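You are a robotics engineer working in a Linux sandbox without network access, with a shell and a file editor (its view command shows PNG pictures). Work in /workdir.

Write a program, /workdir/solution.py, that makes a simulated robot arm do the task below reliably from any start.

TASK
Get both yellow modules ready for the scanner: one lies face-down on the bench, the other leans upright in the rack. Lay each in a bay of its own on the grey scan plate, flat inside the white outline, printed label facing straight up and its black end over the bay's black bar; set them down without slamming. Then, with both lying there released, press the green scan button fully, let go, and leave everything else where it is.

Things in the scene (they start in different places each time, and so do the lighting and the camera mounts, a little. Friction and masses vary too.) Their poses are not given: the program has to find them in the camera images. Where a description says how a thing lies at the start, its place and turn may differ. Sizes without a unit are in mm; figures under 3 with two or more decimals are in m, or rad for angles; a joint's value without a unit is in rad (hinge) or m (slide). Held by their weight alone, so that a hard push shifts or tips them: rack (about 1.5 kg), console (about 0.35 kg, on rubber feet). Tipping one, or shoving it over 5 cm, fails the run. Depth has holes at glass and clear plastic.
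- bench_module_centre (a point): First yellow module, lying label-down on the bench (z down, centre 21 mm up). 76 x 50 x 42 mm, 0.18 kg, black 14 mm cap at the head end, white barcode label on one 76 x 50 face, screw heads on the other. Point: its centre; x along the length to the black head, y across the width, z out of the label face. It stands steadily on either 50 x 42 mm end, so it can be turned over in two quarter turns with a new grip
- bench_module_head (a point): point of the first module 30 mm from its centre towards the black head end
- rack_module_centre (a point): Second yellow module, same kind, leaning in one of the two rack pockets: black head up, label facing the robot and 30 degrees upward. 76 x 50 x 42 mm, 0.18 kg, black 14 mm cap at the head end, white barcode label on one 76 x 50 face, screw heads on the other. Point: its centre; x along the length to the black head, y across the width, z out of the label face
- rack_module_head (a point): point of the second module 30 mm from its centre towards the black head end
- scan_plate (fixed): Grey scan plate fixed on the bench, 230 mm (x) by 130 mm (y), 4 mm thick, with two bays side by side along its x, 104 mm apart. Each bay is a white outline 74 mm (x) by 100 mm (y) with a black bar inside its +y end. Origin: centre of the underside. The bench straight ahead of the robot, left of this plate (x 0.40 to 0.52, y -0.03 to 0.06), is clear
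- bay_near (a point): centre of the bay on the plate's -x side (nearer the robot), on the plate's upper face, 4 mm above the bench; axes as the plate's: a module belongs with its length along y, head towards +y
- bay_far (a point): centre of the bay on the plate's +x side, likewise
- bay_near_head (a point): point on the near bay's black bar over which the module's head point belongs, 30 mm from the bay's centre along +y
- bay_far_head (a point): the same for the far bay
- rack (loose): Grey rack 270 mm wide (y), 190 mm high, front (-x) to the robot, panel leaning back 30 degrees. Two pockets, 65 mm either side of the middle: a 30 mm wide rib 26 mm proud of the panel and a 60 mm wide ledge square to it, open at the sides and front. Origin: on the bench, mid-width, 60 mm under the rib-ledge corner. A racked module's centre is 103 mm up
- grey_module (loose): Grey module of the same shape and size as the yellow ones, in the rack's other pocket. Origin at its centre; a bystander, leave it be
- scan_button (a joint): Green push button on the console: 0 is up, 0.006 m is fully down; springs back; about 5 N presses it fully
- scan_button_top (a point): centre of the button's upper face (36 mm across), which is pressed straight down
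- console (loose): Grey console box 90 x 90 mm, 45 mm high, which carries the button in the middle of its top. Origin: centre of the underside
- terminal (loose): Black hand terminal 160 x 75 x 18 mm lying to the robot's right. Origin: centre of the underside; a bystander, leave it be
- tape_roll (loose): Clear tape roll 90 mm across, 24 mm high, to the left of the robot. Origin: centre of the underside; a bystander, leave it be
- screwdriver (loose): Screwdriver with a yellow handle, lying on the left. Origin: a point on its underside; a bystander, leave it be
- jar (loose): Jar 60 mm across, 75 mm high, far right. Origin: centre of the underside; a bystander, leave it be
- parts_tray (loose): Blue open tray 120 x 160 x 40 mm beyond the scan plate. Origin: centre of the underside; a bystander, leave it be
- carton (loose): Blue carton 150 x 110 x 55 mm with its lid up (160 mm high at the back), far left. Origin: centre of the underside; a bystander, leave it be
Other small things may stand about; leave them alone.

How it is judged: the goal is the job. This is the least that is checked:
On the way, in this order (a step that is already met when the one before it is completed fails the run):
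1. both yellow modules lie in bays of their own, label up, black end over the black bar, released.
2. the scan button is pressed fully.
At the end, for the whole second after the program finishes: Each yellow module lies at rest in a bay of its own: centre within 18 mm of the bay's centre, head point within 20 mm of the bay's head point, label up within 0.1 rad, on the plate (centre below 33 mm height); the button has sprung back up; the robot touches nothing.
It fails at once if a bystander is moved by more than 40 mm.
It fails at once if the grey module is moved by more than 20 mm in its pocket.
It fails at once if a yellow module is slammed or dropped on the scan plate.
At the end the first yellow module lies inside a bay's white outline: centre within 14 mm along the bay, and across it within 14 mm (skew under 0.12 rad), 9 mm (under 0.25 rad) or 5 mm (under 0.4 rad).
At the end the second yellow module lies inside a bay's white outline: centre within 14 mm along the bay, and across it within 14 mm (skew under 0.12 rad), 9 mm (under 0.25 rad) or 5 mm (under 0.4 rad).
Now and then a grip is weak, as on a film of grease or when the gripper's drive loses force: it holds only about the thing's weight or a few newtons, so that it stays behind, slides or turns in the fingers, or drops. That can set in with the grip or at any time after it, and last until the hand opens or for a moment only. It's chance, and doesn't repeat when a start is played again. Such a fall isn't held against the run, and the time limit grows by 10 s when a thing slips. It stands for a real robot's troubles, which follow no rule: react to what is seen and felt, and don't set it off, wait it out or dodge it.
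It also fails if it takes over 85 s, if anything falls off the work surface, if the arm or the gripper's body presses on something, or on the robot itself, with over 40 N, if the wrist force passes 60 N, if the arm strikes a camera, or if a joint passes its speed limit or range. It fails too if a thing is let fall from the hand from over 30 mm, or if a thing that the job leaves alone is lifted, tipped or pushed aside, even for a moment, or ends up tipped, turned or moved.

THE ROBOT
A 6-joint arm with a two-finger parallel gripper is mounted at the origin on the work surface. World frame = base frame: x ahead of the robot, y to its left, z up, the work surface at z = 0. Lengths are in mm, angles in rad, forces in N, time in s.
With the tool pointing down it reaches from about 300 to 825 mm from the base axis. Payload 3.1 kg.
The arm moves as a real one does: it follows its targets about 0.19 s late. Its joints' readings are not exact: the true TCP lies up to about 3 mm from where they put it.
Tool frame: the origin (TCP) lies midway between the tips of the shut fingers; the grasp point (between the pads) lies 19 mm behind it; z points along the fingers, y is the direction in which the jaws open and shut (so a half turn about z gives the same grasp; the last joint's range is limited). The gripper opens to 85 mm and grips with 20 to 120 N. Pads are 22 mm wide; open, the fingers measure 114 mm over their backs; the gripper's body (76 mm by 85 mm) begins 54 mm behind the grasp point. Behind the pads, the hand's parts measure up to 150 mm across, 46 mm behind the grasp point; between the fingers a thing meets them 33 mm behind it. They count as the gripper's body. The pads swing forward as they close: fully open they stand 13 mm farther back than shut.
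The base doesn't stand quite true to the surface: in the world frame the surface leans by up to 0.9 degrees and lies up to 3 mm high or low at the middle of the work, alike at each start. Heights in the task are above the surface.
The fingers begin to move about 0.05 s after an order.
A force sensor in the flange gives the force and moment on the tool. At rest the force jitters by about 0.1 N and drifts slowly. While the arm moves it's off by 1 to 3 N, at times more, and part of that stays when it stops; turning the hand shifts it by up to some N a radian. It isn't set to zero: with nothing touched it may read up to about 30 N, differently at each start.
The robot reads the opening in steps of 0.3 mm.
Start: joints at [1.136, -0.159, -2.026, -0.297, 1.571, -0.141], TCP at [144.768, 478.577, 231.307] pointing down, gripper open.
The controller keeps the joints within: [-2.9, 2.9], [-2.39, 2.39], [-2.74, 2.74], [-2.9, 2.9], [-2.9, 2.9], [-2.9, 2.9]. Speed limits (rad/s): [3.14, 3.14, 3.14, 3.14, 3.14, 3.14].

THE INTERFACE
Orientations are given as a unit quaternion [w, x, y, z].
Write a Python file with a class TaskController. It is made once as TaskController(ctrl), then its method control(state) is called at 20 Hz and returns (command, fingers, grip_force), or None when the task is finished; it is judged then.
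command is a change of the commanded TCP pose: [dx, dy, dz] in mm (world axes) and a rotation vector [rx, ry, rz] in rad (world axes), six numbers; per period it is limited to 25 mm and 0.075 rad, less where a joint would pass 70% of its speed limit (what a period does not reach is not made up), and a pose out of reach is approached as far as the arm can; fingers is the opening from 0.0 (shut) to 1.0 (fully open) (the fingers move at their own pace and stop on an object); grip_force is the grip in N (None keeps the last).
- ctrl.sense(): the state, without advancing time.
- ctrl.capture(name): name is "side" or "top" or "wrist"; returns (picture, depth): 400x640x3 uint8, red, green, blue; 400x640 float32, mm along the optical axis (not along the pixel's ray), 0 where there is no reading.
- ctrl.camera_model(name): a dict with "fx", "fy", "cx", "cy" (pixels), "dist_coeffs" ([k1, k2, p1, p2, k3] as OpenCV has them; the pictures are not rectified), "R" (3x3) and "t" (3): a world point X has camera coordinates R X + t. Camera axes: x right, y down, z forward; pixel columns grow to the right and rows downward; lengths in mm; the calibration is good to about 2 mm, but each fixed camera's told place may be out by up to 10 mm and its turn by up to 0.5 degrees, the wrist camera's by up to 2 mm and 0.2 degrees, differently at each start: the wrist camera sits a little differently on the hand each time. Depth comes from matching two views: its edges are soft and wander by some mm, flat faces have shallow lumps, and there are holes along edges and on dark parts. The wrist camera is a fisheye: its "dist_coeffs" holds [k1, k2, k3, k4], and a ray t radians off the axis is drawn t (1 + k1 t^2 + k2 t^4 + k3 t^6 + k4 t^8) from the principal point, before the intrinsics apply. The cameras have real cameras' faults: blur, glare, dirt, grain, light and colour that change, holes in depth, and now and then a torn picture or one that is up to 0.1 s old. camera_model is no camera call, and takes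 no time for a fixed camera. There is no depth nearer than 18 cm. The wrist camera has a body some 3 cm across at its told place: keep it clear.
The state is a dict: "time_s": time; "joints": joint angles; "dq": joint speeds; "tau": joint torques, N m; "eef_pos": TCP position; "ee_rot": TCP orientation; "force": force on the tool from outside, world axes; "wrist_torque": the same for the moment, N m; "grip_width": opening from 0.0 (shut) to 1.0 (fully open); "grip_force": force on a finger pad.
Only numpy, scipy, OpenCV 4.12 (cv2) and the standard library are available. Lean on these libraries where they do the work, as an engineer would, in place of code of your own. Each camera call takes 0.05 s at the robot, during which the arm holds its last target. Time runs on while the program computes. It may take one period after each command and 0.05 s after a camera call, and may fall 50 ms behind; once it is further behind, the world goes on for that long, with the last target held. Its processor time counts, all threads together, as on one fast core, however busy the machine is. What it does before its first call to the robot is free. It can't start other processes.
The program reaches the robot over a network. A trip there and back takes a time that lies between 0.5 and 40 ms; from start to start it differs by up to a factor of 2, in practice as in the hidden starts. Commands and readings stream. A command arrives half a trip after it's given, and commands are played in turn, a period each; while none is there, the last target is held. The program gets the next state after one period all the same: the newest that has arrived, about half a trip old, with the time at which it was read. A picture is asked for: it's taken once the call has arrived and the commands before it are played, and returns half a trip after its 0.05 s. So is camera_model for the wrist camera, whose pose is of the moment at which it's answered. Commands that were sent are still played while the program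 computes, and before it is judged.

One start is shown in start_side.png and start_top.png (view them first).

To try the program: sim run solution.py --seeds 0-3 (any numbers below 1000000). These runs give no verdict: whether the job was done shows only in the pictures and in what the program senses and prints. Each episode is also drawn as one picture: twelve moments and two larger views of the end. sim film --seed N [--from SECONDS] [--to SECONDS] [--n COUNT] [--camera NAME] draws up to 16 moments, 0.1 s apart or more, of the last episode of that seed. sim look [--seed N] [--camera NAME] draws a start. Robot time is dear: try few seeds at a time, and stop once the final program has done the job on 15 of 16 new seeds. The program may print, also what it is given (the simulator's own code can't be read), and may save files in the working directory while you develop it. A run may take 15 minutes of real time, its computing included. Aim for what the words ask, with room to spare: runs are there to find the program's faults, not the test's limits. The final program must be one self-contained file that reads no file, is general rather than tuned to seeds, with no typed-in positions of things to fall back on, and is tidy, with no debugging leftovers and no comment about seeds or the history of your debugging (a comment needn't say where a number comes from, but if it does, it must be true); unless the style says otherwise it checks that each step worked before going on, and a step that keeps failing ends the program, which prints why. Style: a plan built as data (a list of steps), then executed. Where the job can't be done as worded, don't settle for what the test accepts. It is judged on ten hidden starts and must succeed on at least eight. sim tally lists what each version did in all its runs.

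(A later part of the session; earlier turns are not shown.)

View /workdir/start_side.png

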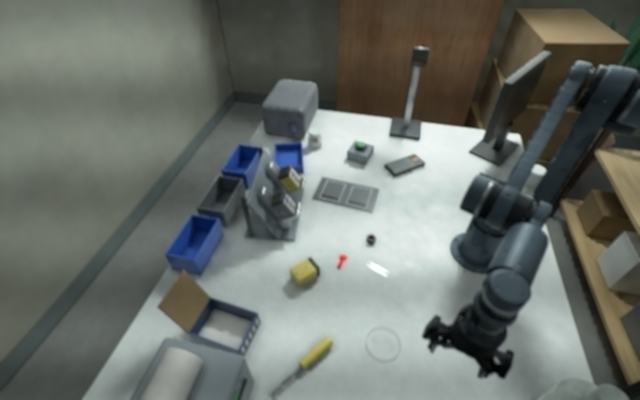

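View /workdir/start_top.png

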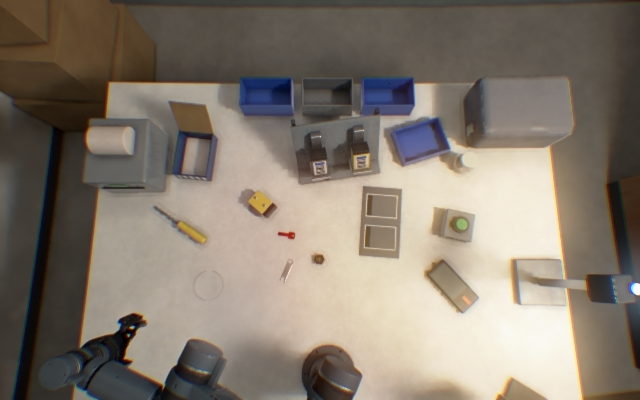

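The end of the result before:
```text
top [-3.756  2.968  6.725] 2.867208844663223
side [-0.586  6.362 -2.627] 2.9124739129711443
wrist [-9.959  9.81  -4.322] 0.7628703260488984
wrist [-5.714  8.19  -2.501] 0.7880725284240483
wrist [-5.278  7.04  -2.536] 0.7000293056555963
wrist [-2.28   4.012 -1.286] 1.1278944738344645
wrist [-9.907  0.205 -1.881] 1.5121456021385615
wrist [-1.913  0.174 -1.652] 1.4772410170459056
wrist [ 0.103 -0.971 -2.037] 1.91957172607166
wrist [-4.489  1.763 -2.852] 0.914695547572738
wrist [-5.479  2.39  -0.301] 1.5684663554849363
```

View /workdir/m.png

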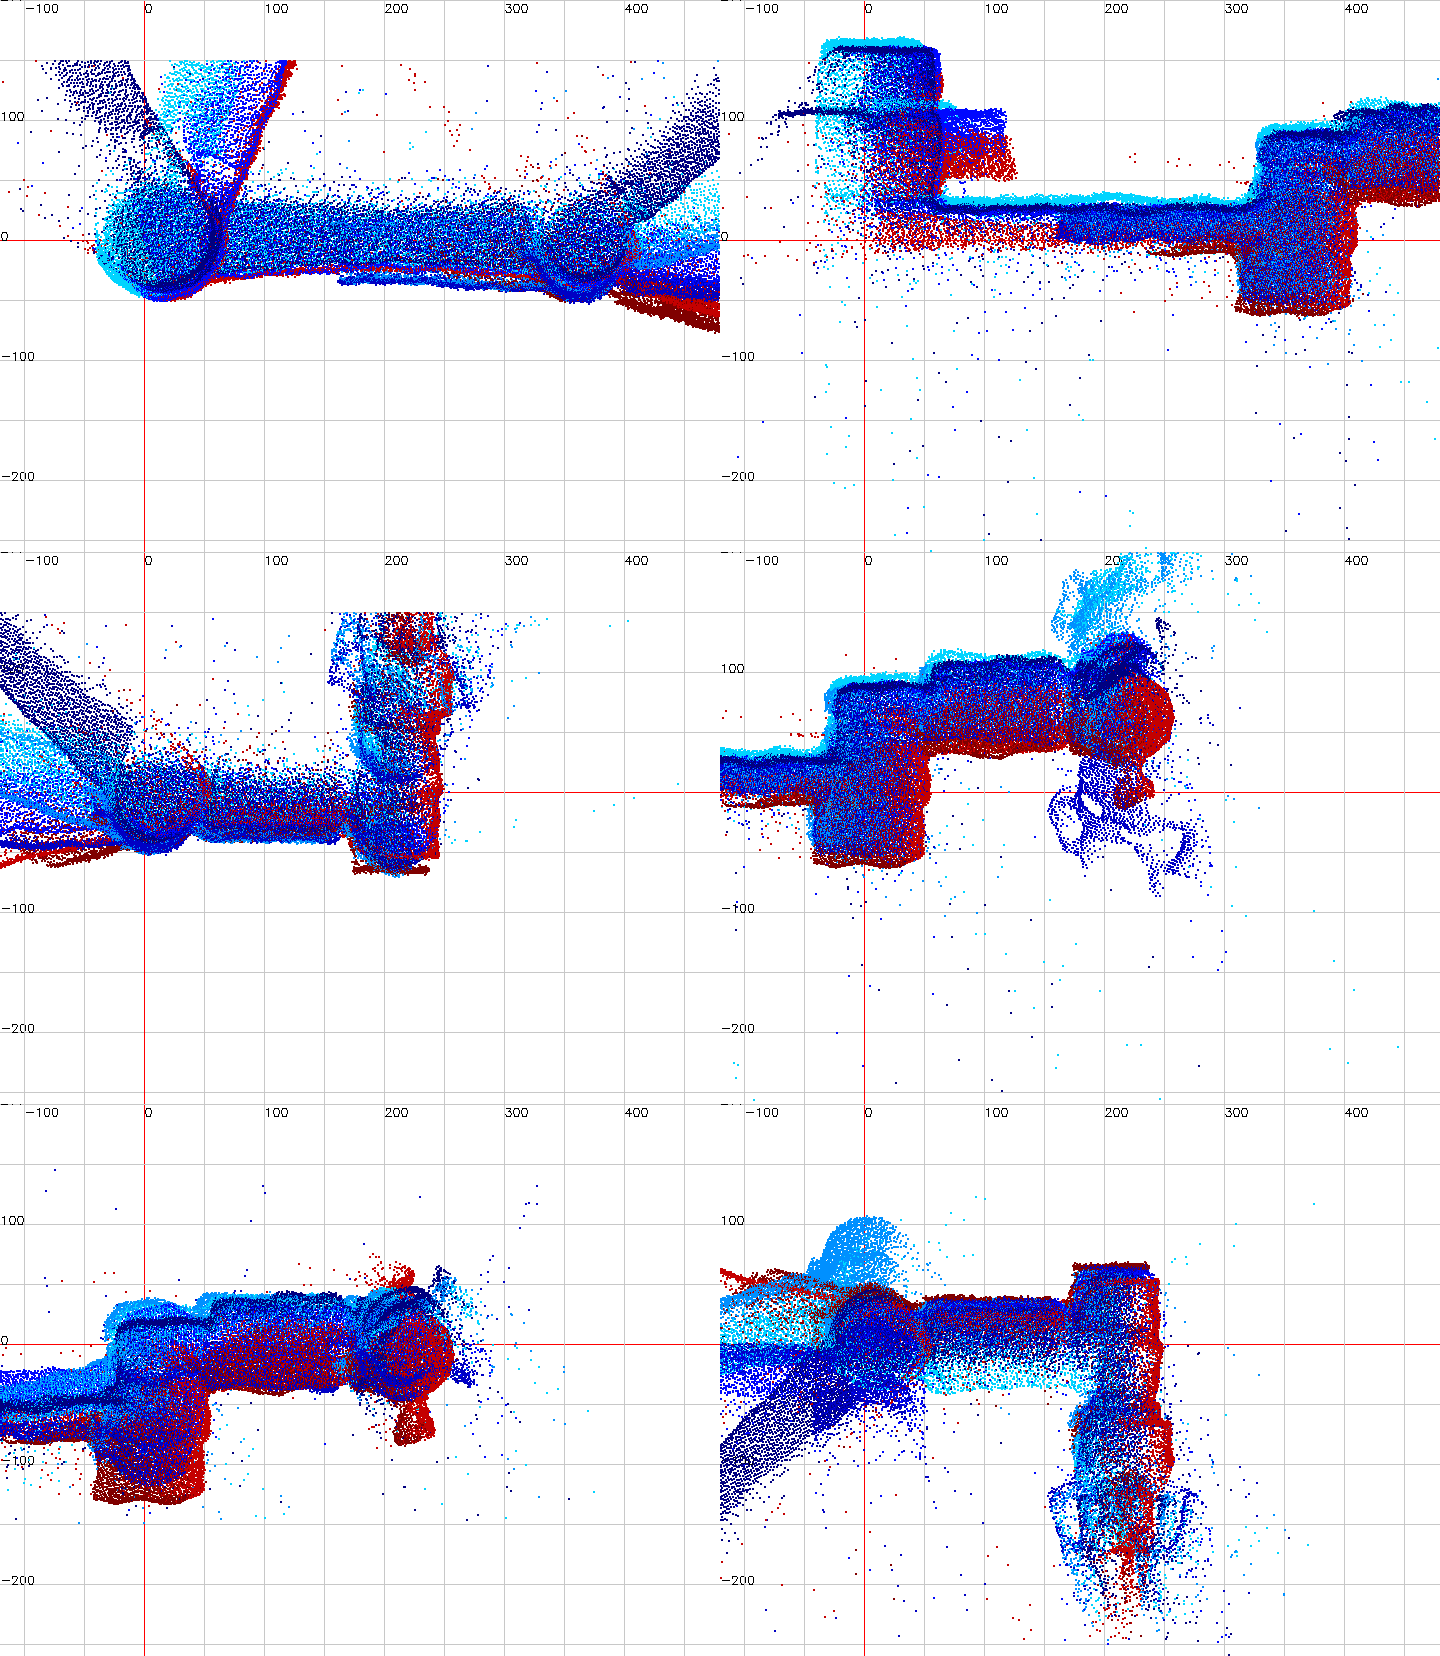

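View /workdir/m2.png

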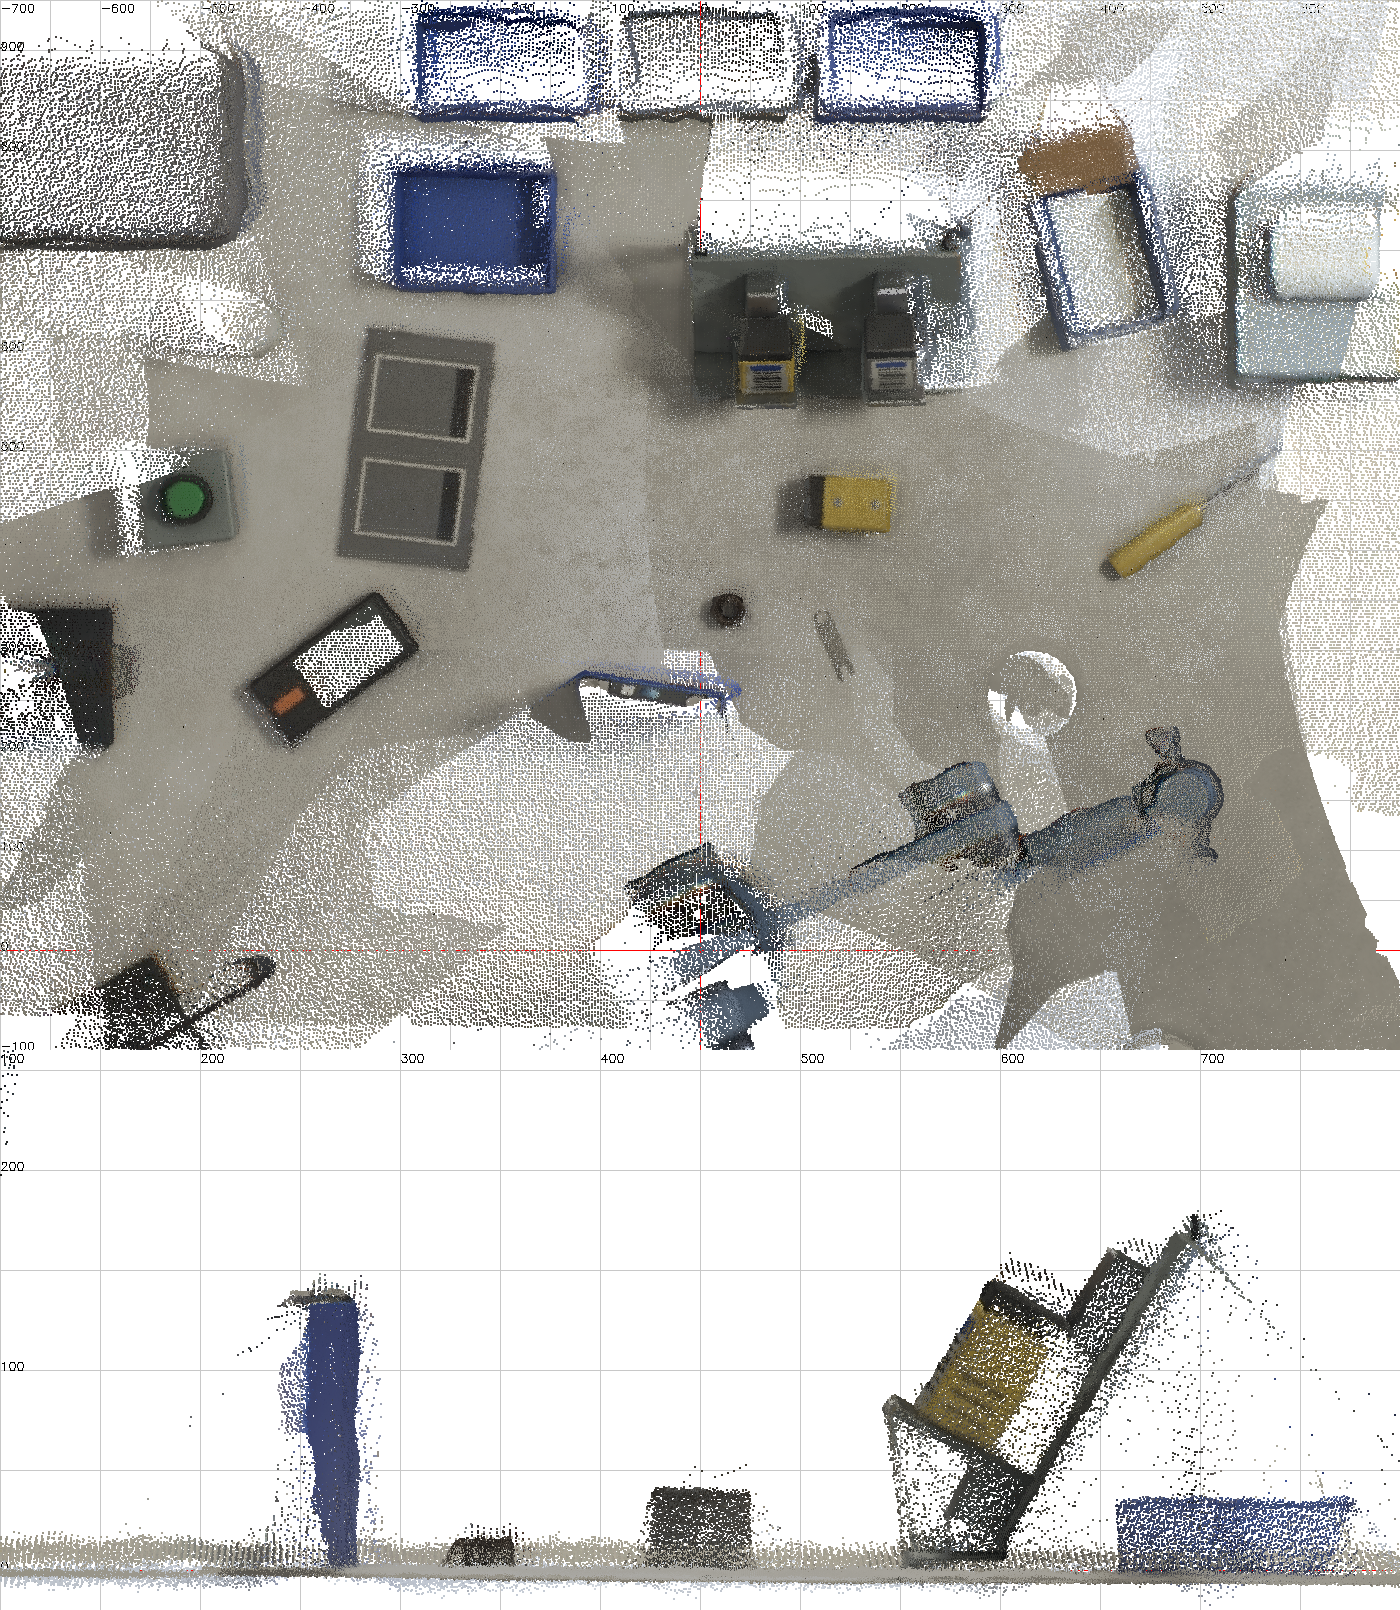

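```bash
cd /workdir; for s in $(seq 5 28); do sim look --seed $s --camera top >/dev/null; done; python3 -c "
import cv2,numpy as np
im=[cv2.imread(f'pics/look_{i}.png')[70:370,100:560] for i in range(6,30)]
cv2.imwrite('m.png',np.vstack([np.hstack(im[i:i+3]) for i in range(0,12,3)]))
cv2.imwrite('m2.png',np.vstack([np.hstack(im[i:i+3]) for i in range(12,24,3)]))"
```

View /workdir/m.png

View /workdir/m2.png

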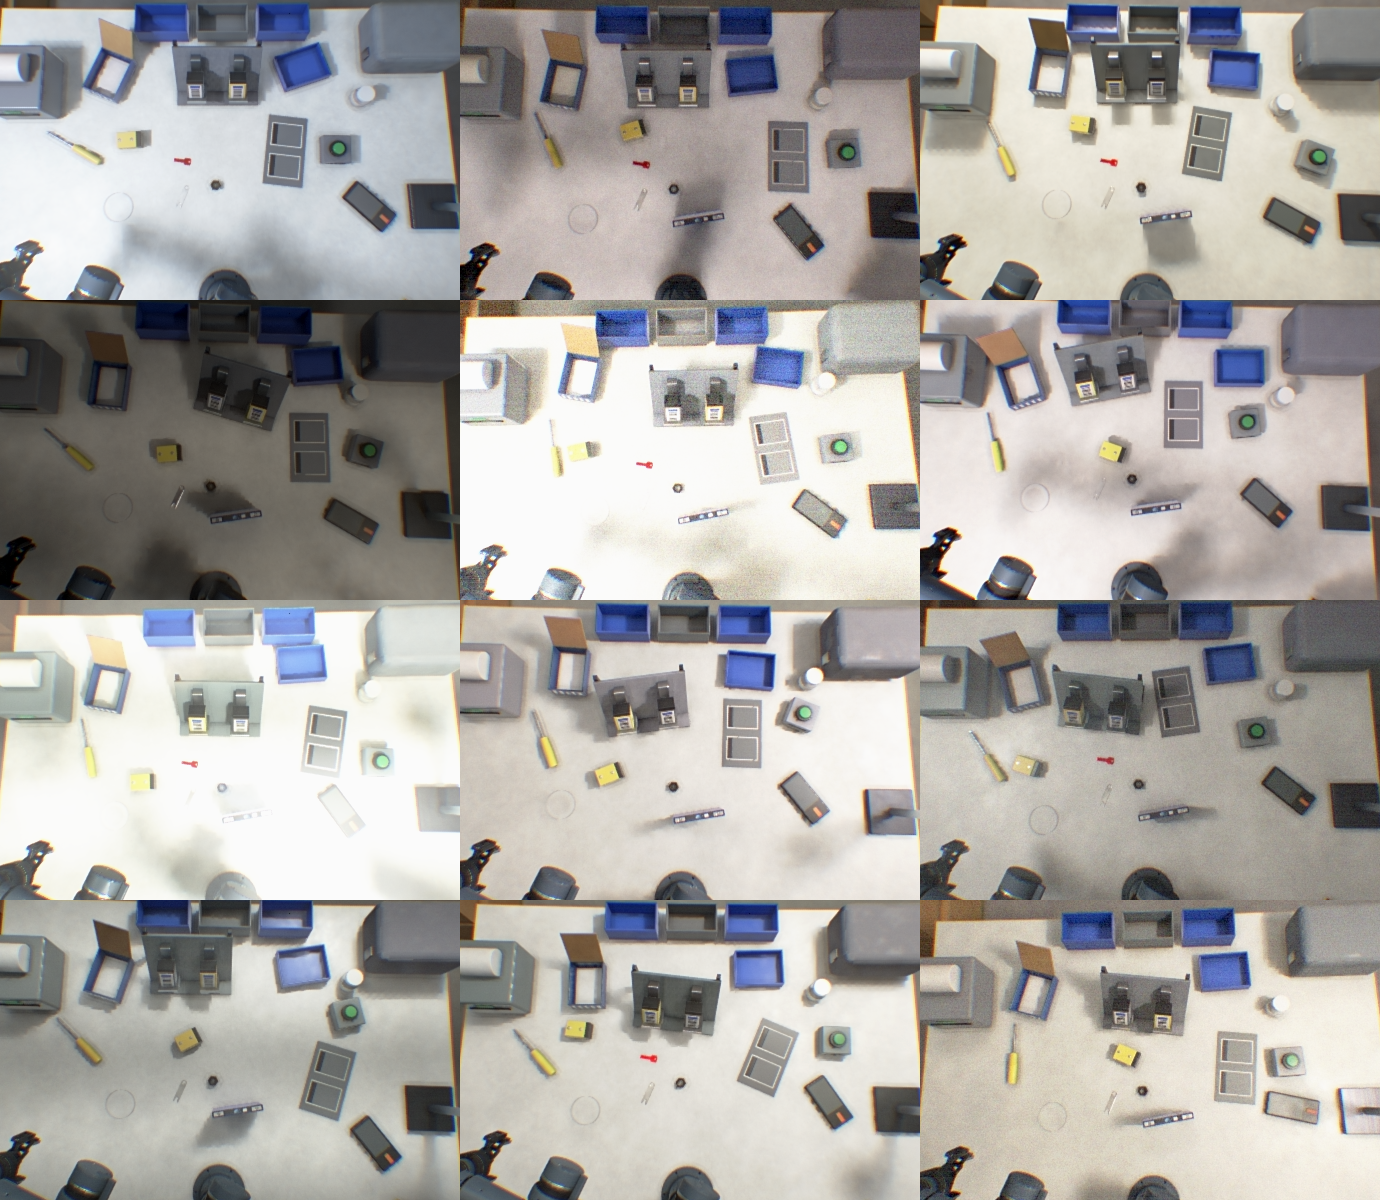

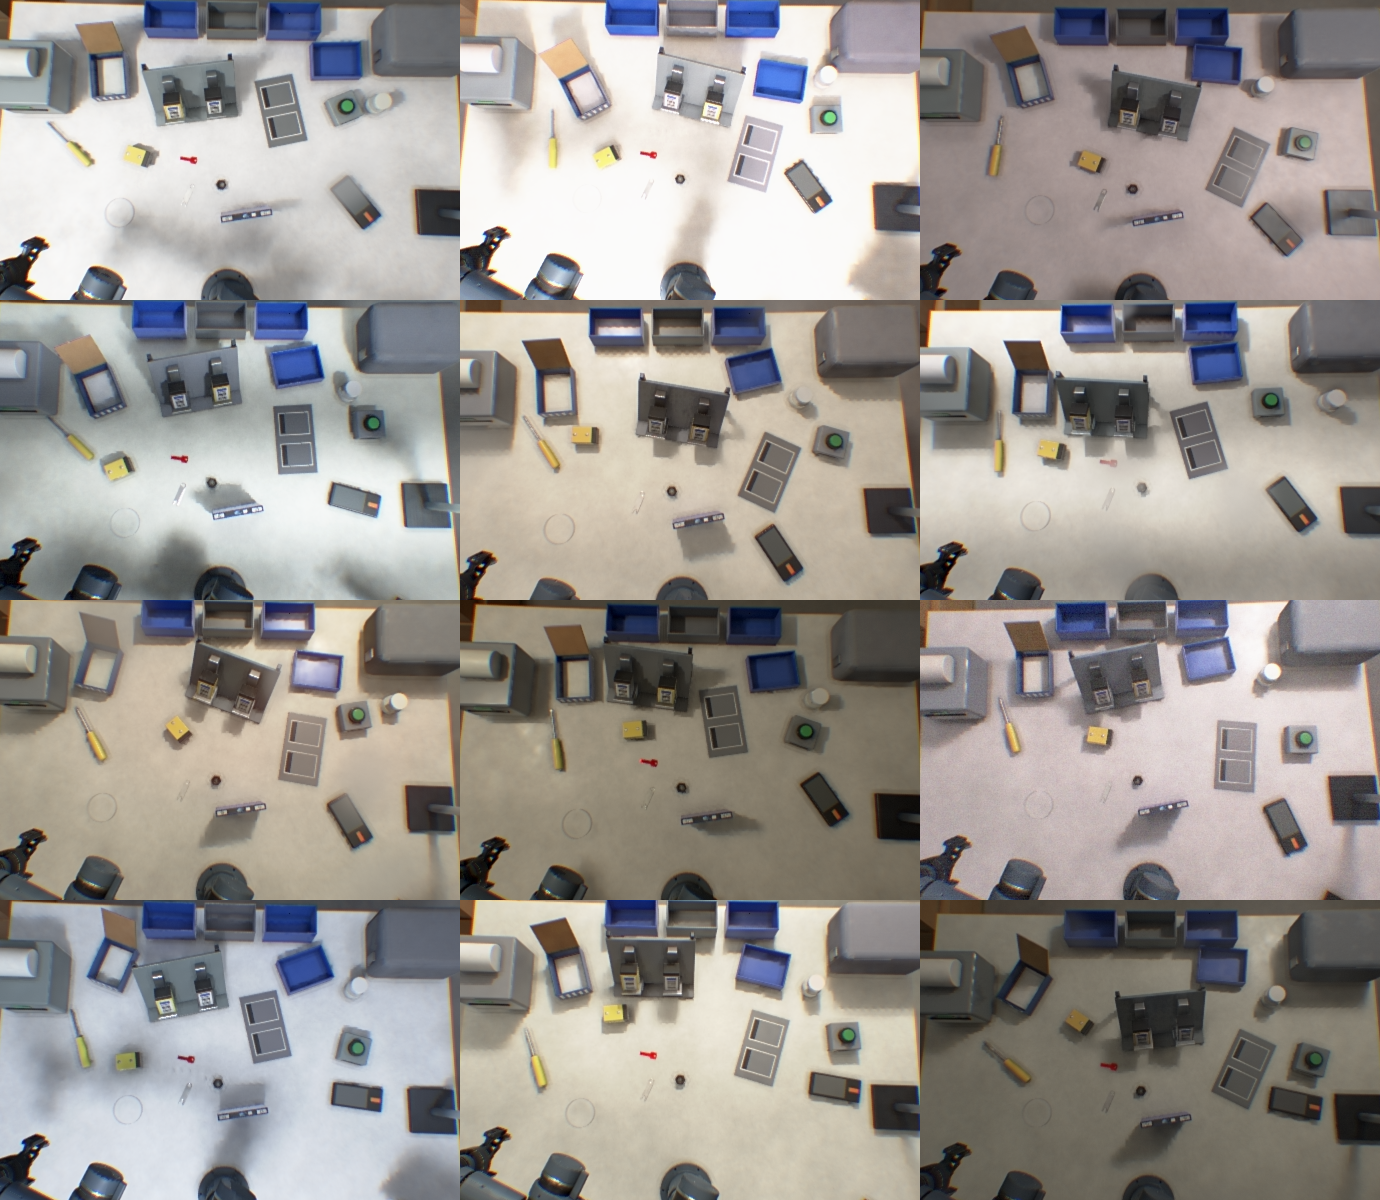

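```bash
cd /workdir; cat > dev/survey.py <<'EOF'
import numpy as np, pickle, time
from scipy.spatial.transform import Rotation as Rot
def rot(s):
    w,x,y,z=s['ee_rot']; return Rot.from_quat([x,y,z,w])
rz=lambda a:Rot.from_rotvec([0,0,a]); ry=lambda a:Rot.from_rotvec([0,a,0]); D=Rot.from_rotvec([np.pi,0,0])
class TaskController:
    def __init__(s,ctrl):
        s.c=ctrl; s.log=[]; s.pics=[]; s.g=s.run(); s.f=1.0
    def control(s,st):
        s.st=st
        try: cmd=next(s.g)
        except StopIteration:
            f=f'/workdir/data/sv_{time.time_ns()}.pkl'; print(f)
            pickle.dump((s.log,s.pics),open(f,'wb')); return None
        s.log.append((dict(st),np.array(cmd),s.p.copy(),s.R.as_matrix(),s.f))
        return cmd,s.f,40
    def snap(s,n):
        im,d=s.c.capture(n); m=s.c.camera_model(n); s.pics.append((n,im,d,m,s.c.sense()))
    def move(s,p,R,T):
        p0,R0=s.p.copy(),s.R; rv=(R*R0.inv()).as_rotvec(); n=int(T*20)
        for i in range(1,n+1):
            u=i/n; u=u*u*(3-2*u)
            pn=p0+(np.array(p)-p0)*u; Rn=Rot.from_rotvec(rv*u)*R0
            c=np.r_[pn-s.p,(Rn*s.R.inv()).as_rotvec()]; s.p,s.R=pn,Rn
            yield c
        for i in range(8): yield np.zeros(6)
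        print(np.round(s.st['time_s'],2),np.round(s.st['joints'],2),np.round(np.array(s.st['eef_pos'])-s.p,2),np.round((rot(s.st)*s.R.inv()).as_rotvec(),4),np.round(s.st['force'],1))
    def run(s):
        s.p=np.array([144.768, 478.577, 231.307]); s.R=rz(1.277)*D
        for n in('top','side'): s.snap(n)
        yield from s.move([420,190,330],rz(.1)*ry(-.25)*D,1.7); s.snap('wrist')
        yield from s.move([420,-250,330],rz(-.1)*ry(-.25)*D,1.8); s.snap('wrist')
EOF
sim run dev/survey.py --seeds 8,9,11,13,21,24,27,16 > out.txt; cat out.txt
```

```text
seed 8: ran (6.02 s)
  peaks (forces smoothed over 0.04 s; joint_speed as a share of its limit): {'wrist_N': 2.07, 'joint_speed': 0.3}
  printed:
    2.26 [ 0.3  -0.48 -2.13 -0.33  1.52  0.19] [-0.76 -0.07 -0.72] [0.0007 0.0015 0.0005] [-2.2  5.9  4.4]
    4.58 [-0.75 -0.39 -2.05 -0.29  1.72 -0.64] [-0.45  0.26 -0.16] [-0.0006  0.0011 -0.0007] [-2.4  7.2  4.7]
    /workdir/data/sv_1799222193700684005.pkl
seed 9: ran (6.02 s)
  peaks (forces smoothed over 0.04 s; joint_speed as a share of its limit): {'wrist_N': 2.04, 'joint_speed': 0.3}
  printed:
    2.26 [ 0.3  -0.48 -2.13 -0.33  1.52  0.19] [-0.76 -0.07 -0.71] [0.0007 0.0015 0.0005] [-6.  -4.7 -5.4]
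    4.58 [-0.75 -0.39 -2.05 -0.29  1.72 -0.64] [-0.45  0.26 -0.16] [-0.0006  0.0011 -0.0007] [-7.  -4.2 -5.3]
    /workdir/data/sv_1799222193664385619.pkl
seed 11: ran (5.96 s)
  peaks (forces smoothed over 0.04 s; joint_speed as a share of its limit): {'wrist_N': 2.07, 'joint_speed': 0.3}
  printed:
    2.24 [ 0.3  -0.48 -2.13 -0.33  1.52  0.19] [-0.75  0.06 -0.7 ] [0.0012 0.0016 0.0006] [-8.   4.7 -4.7]
    4.55 [-0.75 -0.39 -2.05 -0.29  1.72 -0.64] [-0.42  0.25 -0.15] [-0.0006  0.001  -0.0006] [-7.9  5.6 -4.8]
    /workdir/data/sv_1799222193664103059.pkl
seed 13: ran (6.05 s)
  peaks (forces smoothed over 0.04 s; joint_speed as a share of its limit): {'wrist_N': 2.04, 'joint_speed': 0.3}
  printed:
    2.27 [ 0.3  -0.48 -2.13 -0.33  1.52  0.19] [-0.76 -0.2  -0.74] [0.0001 0.0014 0.0005] [-0.7 18.   4.1]
    4.6 [-0.75 -0.39 -2.05 -0.29  1.72 -0.64] [-0.48  0.28 -0.17] [-0.0006  0.0011 -0.0007] [-0.1 19.3  4.4]
    /workdir/data/sv_1799222193666846781.pkl
seed 21: ran (5.94 s)
  peaks (forces smoothed over 0.04 s; joint_speed as a share of its limit): {'wrist_N': 2.08, 'joint_speed': 0.3}
  printed:
    2.23 [ 0.3  -0.48 -2.13 -0.33  1.52  0.19] [-0.75  0.06 -0.7 ] [0.0012 0.0016 0.0006] [-4.   3.  -0.1]
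    4.53 [-0.75 -0.39 -2.05 -0.29  1.72 -0.64] [-0.42  0.26 -0.15] [-0.0006  0.001  -0.0006] [-4.1  3.1 -0. ]
    /workdir/data/sv_1799222202569022699.pkl
seed 24: ran (5.95 s)
  peaks (forces smoothed over 0.04 s; joint_speed as a share of its limit): {'wrist_N': 2.08, 'joint_speed': 0.3}
  printed:
    2.24 [ 0.3  -0.48 -2.13 -0.33  1.52  0.19] [-0.75  0.06 -0.7 ] [0.0012 0.0016 0.0006] [-0.4 -0.2  3. ]
    4.54 [-0.75 -0.39 -2.05 -0.29  1.72 -0.64] [-0.42  0.26 -0.15] [-0.0006  0.001  -0.0006] [-0.1 -0.   3. ]
    /workdir/data/sv_1799222202184527314.pkl
seed 27: ran (5.97 s)
  peaks (forces smoothed over 0.04 s; joint_speed as a share of its limit): {'wrist_N': 2.07, 'joint_speed': 0.3}
  printed:
    2.24 [ 0.3  -0.48 -2.13 -0.33  1.52  0.19] [-0.75  0.06 -0.7 ] [0.0012 0.0016 0.0006] [-5.1 -3.3  2.3]
    4.55 [-0.75 -0.39 -2.05 -0.29  1.72 -0.64] [-0.42  0.25 -0.15] [-0.0006  0.001  -0.0006] [-5.2 -2.4  2.5]
    /workdir/data/sv_1799222202656065901.pkl
seed 16: ran (5.95 s)
  peaks (forces smoothed over 0.04 s; joint_speed as a share of its limit): {'wrist_N': 2.08, 'joint_speed': 0.3}
  printed:
    2.24 [ 0.3  -0.48 -2.13 -0.33  1.52  0.19] [-0.75  0.06 -0.7 ] [0.0012 0.0016 0.0006] [1.6 1.  3.7]
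    4.54 [-0.75 -0.39 -2.05 -0.29  1.72 -0.64] [-0.42  0.26 -0.15] [-0.0006  0.001  -0.0006] [1.  1.3 3.5]
    /workdir/data/sv_1799222202553116497.pkl
seed 8 drawn, picture: /workdir/pics/film_9_8.png
seed 9 drawn, picture: /workdir/pics/film_9_9.png
seed 11 drawn, picture: /workdir/pics/film_9_11.png
seed 13 drawn, picture: /workdir/pics/film_9_13.png
seed 16 drawn, picture: /workdir/pics/film_9_16.png
seed 21 drawn, picture: /workdir/pics/film_9_21.png
seed 24 drawn, picture: /workdir/pics/film_9_24.png
seed 27 drawn, picture: /workdir/pics/film_9_27.png
8 run
```

```bash
cd /workdir; python3 - <<'EOF'
import re,os
t=open('out.txt').read()
for s,f in re.findall(r'seed (\d+): ran.*?(/workdir/data/sv_\d+.pkl)',t,re.S): os.rename(f,f'data/sv{s}.pkl')
import sys; sys.path.insert(0,'dev')
from lib import *
rows=[]
for s in (8,9,11,13,21,24,27,16):
    log,pics=pickle.load(open(f'data/sv{s}.pkl','rb'))
    rows.append(np.hstack([pics[2][1][:300,:,::-1],pics[3][1][:300,:,::-1],cv2.applyColorMap(np.clip((pics[2][2][:300]-250)/350*255,0,255).astype('u1'),cv2.COLORMAP_TURBO)]))
cv2.imwrite('m.png',np.vstack(rows[:4]));cv2.imwrite('m2.png',np.vstack(rows[4:]))
EOF
```

View /workdir/m.png

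View /workdir/m2.png

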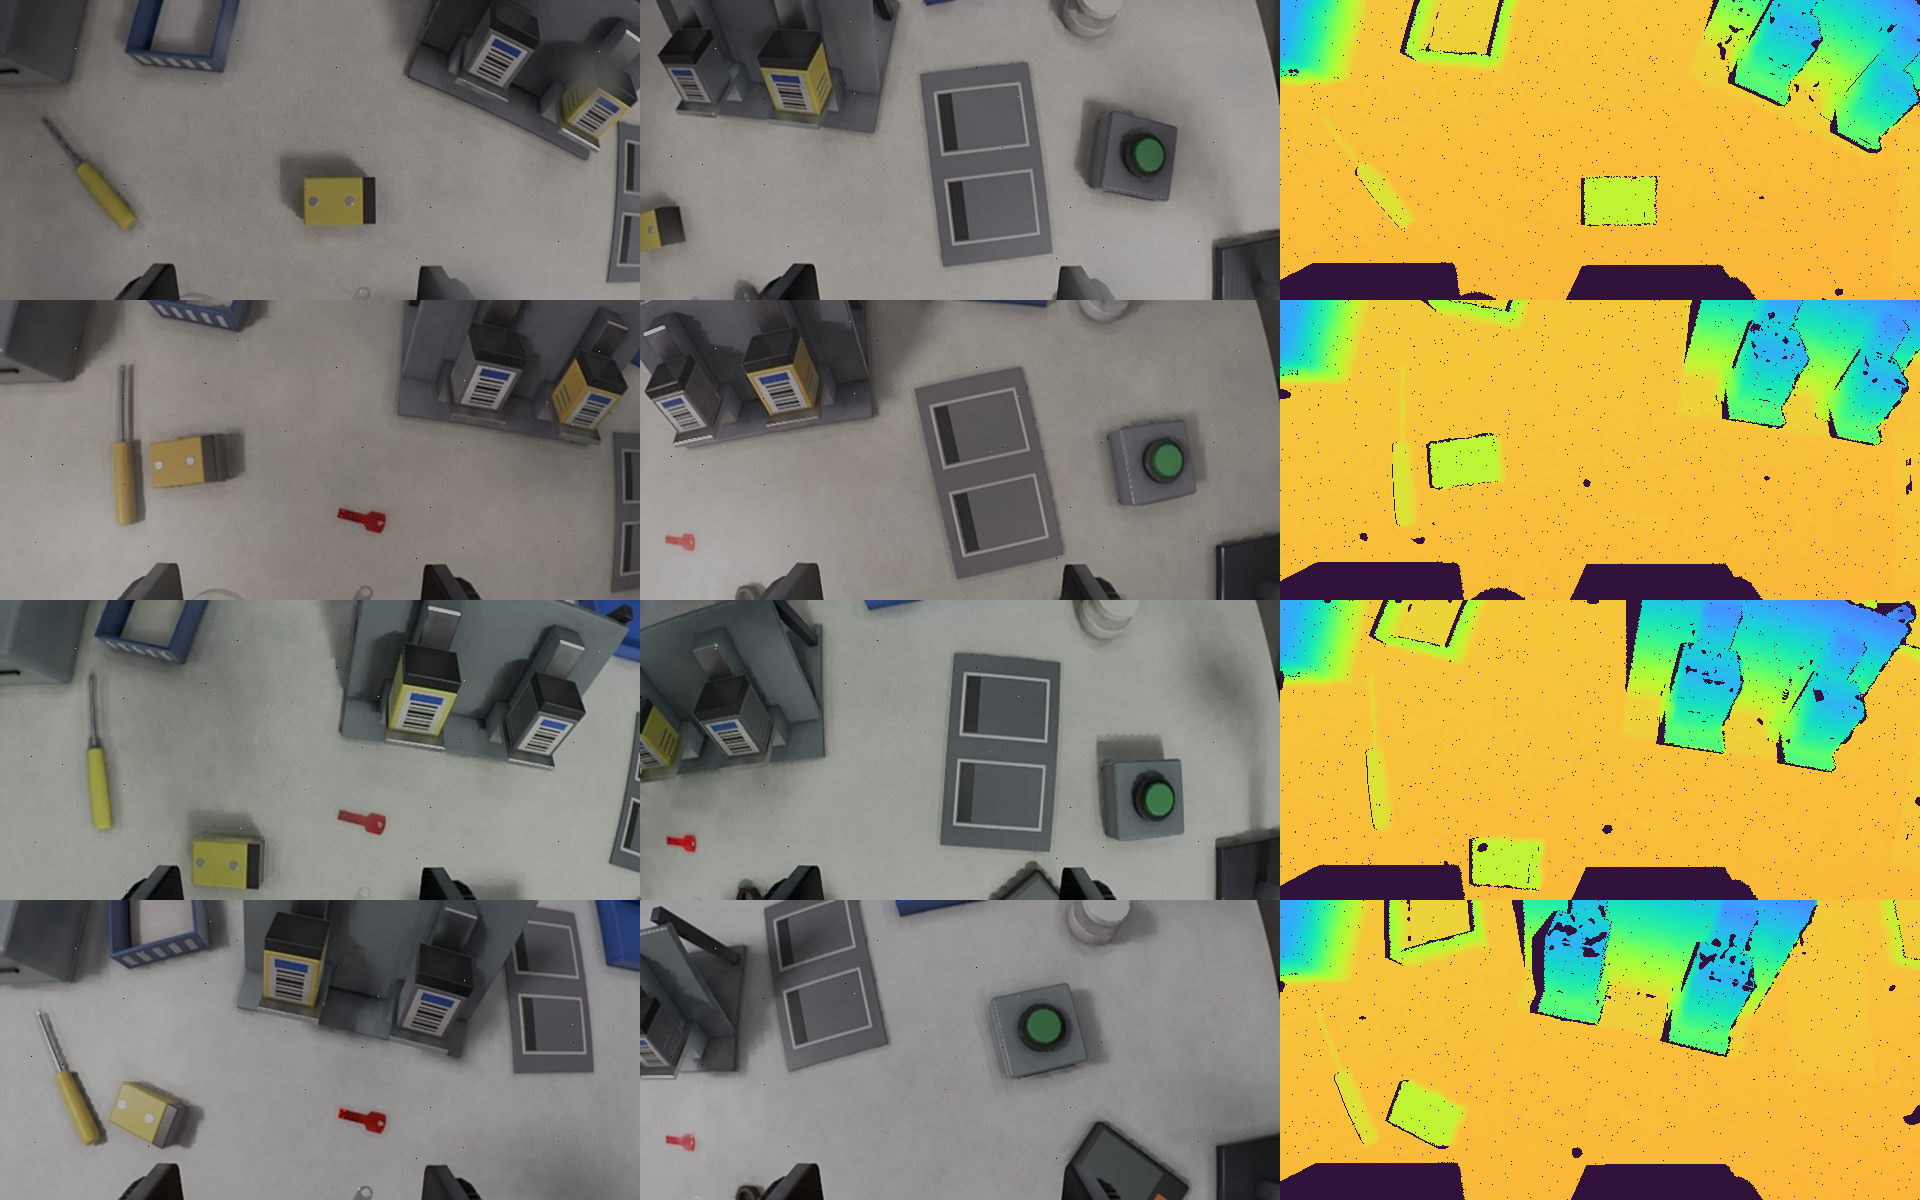

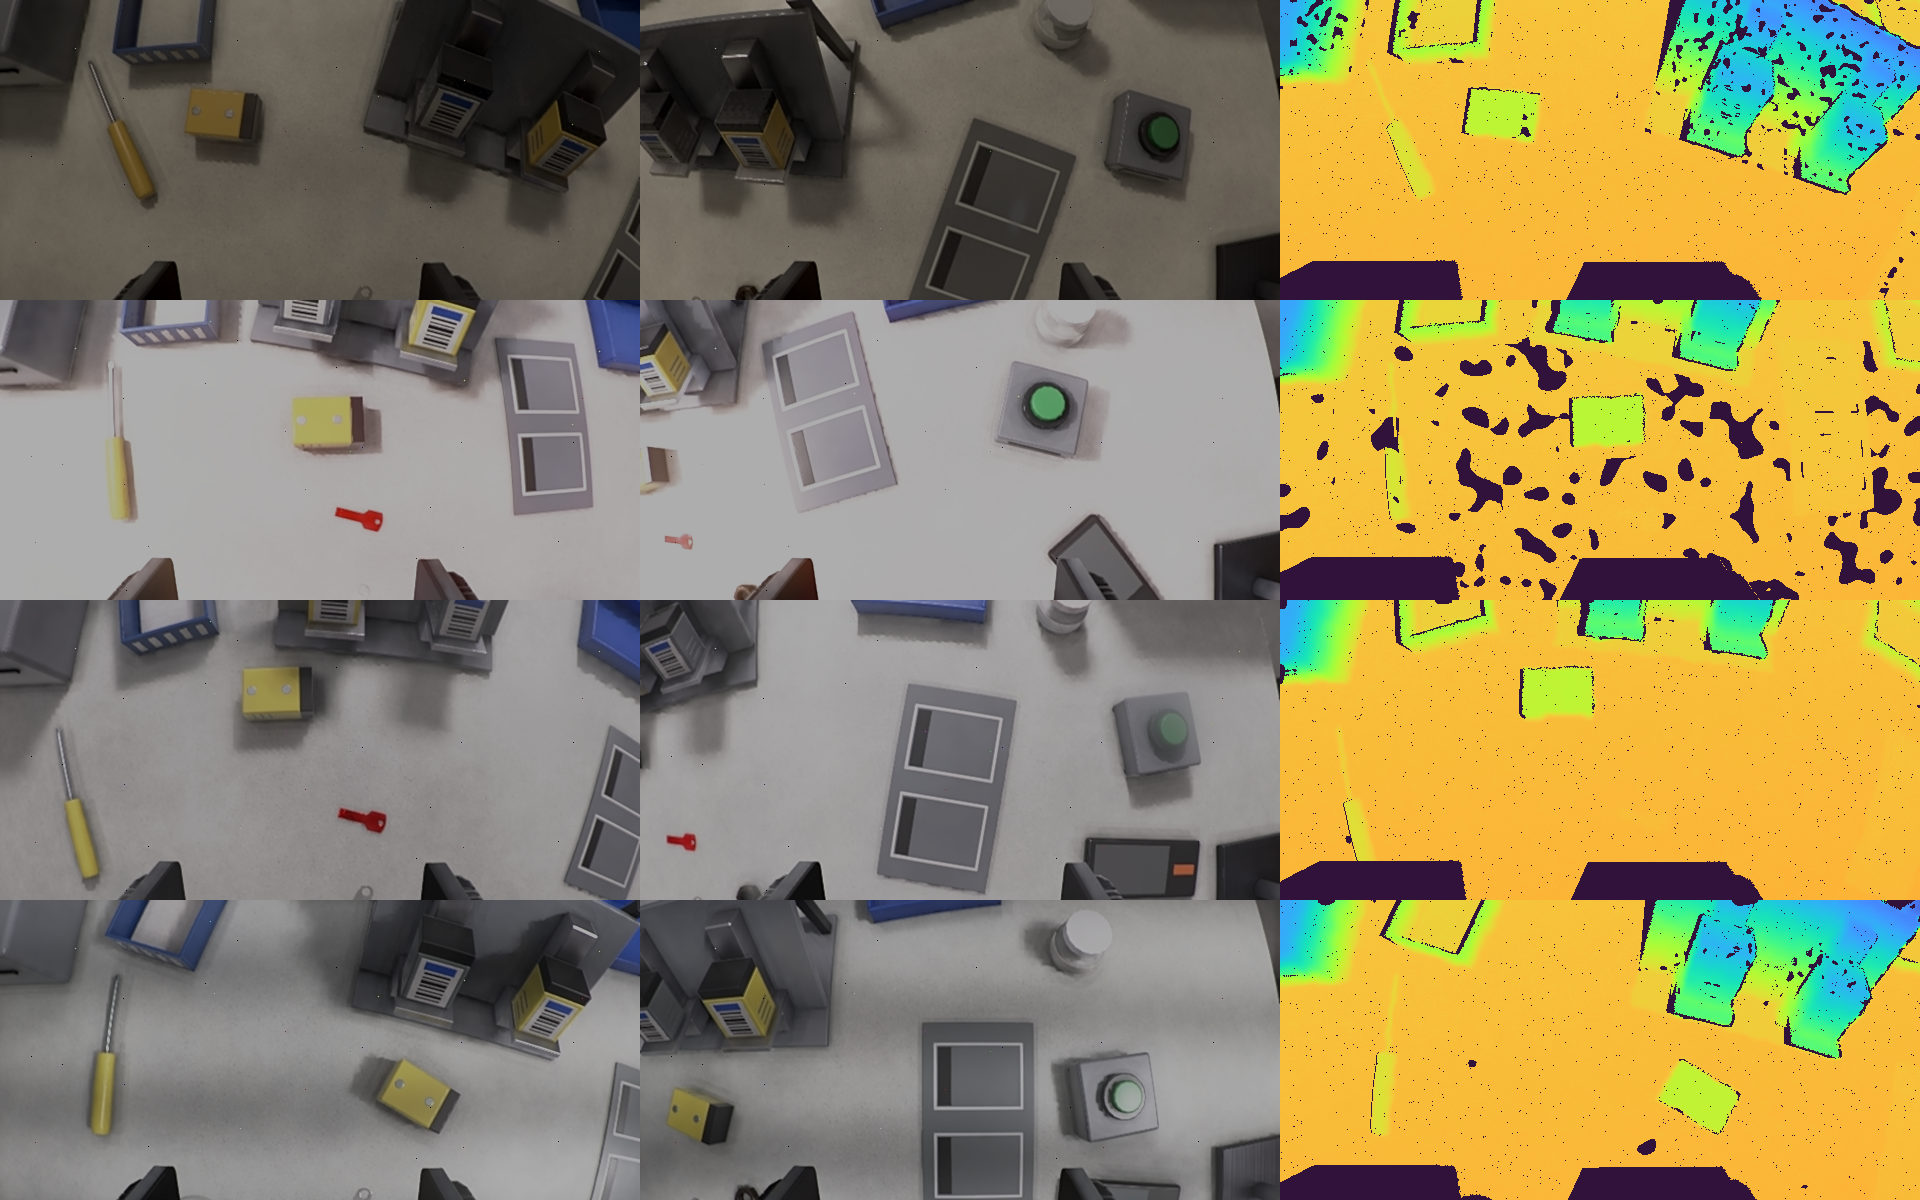

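```bash
cd /workdir; cat > dev/a4.py <<'EOF'
import sys; sys.path.insert(0,'dev')
from lib import *
log,pics=pickle.load(open(glob.glob('data/ex_*')[0],'rb'))
print([round(l[0]['grip_width']*85,1) for l in log if 10.4<l[0]['time_s']<13.4])
print(np.array([l[0]['force'] for l in log if 2.7<l[0]['time_s']<4.5]).T)
W=[p for p in pics if p[0]=='wrist']
def ortho(v,o,ex,ey,w,h,s=4):
    n,im,d,m,st=v
    K=np.array([[m['fx'],0,m['cx']],[0,m['fy'],m['cy']],[0,0,1.]])
    a,b=np.meshgrid(np.arange(-w*s,w*s)/s,np.arange(-h*s,h*s)/s)
    X=(o+a[...,None]*ex+b[...,None]*ey)@m['R'].T+m['t']
    uv=cv2.fisheye.distortPoints((X[...,:2]/X[...,2:]).reshape(-1,1,2),K,np.array(m['dist_coeffs'])).reshape(*a.shape,2).astype('f4')
    I=cv2.remap(im,uv,None,cv2.INTER_CUBIC)[...,::-1].copy()
    for g in range(-200,200,10):
        c=(0,0,255) if g%50==0 else (0,255,0)
        I[::8,np.clip((g+w)*s,0,2*w*s-1)]=c; I[np.clip((g+h)*s,0,2*h*s-1),::8]=c
    return I
a=-.13
I=ortho(W[6],np.array([502,-284,1.5]),np.array([np.cos(a),np.sin(a),0]),np.array([-np.sin(a),np.cos(a),0]),130,80,5)
J=ortho(W[4],np.array([598-21*.866,66,101+10.5]),np.array([.5,0,.866]),np.array([0,1,0]),130,45,5)
cv2.imwrite('m.png',np.vstack([I,J]))
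for v in (W[1],W[6]):
    X=cloud('wrist',v[2],v[3]); 
    if v is W[1]: print('screwdriver',np.percentile(X[30:115,70:130,2][v[2][30:115,70:130]>0],[10,90,99]))
    else: print('button',np.median(X[22:42,495:515].reshape(-1,3),0),'collar',X[57,500],'console',X[75,470])
EOF
python3 dev/a4.py
```

View /workdir/m.png

```text
[85.1, 85.1, 85.1, 85.1, 84.5, 78.3, 71.8, 64.7, 57.5, 50.1, 42.4, 34.7, 26.7, 18.7, 11.0, 3.3, 0.0, 0.0, 0.0, 0.0, 0.0, 0.0, 0.0, 0.0, 0.0, 0.0, 0.0, 0.0, 0.0, 0.0, 0.0, 0.0, 0.0, 0.0, 0.0, 0.0, 0.0, 0.0, 0.6, 7.1, 14.5, 21.9, 29.4, 36.8, 44.2, 50.4, 51.0, 51.0, 51.0, 51.0, 51.0, 51.0, 51.0, 51.0]
[[ -1.285  -1.309  -1.414  -1.357  -1.478  -1.547  -1.433  -1.249  -1.289  -1.071  -1.405  -1.768  -1.562  -0.959  -1.103  -1.486  -1.637  -1.828  -1.764
   -1.513  -1.428  -1.252  -1.205  -1.071  -0.575  -1.511  -1.783  -1.413  -1.231  -1.017  -1.081  -1.125]
 [ -3.483  -3.426  -3.509  -3.696  -3.753  -3.68   -3.834  -3.737  -3.658  -3.856  -3.714  -3.418  -3.947  -3.676  -3.103  -4.206  -4.231  -3.836  -3.075
   -3.234  -3.432  -3.129  -3.251  -3.969  -3.767  -3.835  -3.696  -3.338  -3.415  -3.482  -3.33   -3.368]
 [-10.434 -10.48  -10.43  -10.724 -10.528 -10.669 -10.342  -9.77   -9.23   -9.486  -9.468  -9.825  -9.826  -9.732  -9.518 -10.062  -9.922  -9.812  -9.769
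  -10.013  -9.832  -9.732 -10.399 -10.934 -10.347  -9.877  -9.903  -9.834  -9.827 -10.05   -9.774  -9.585]]
screwdriver [ 0.819 26.453 27.898]
button [ 452.104 -513.001   64.195] collar [ 434.638 -504.261   54.498] console [ 430.98  -478.111   42.512]
```

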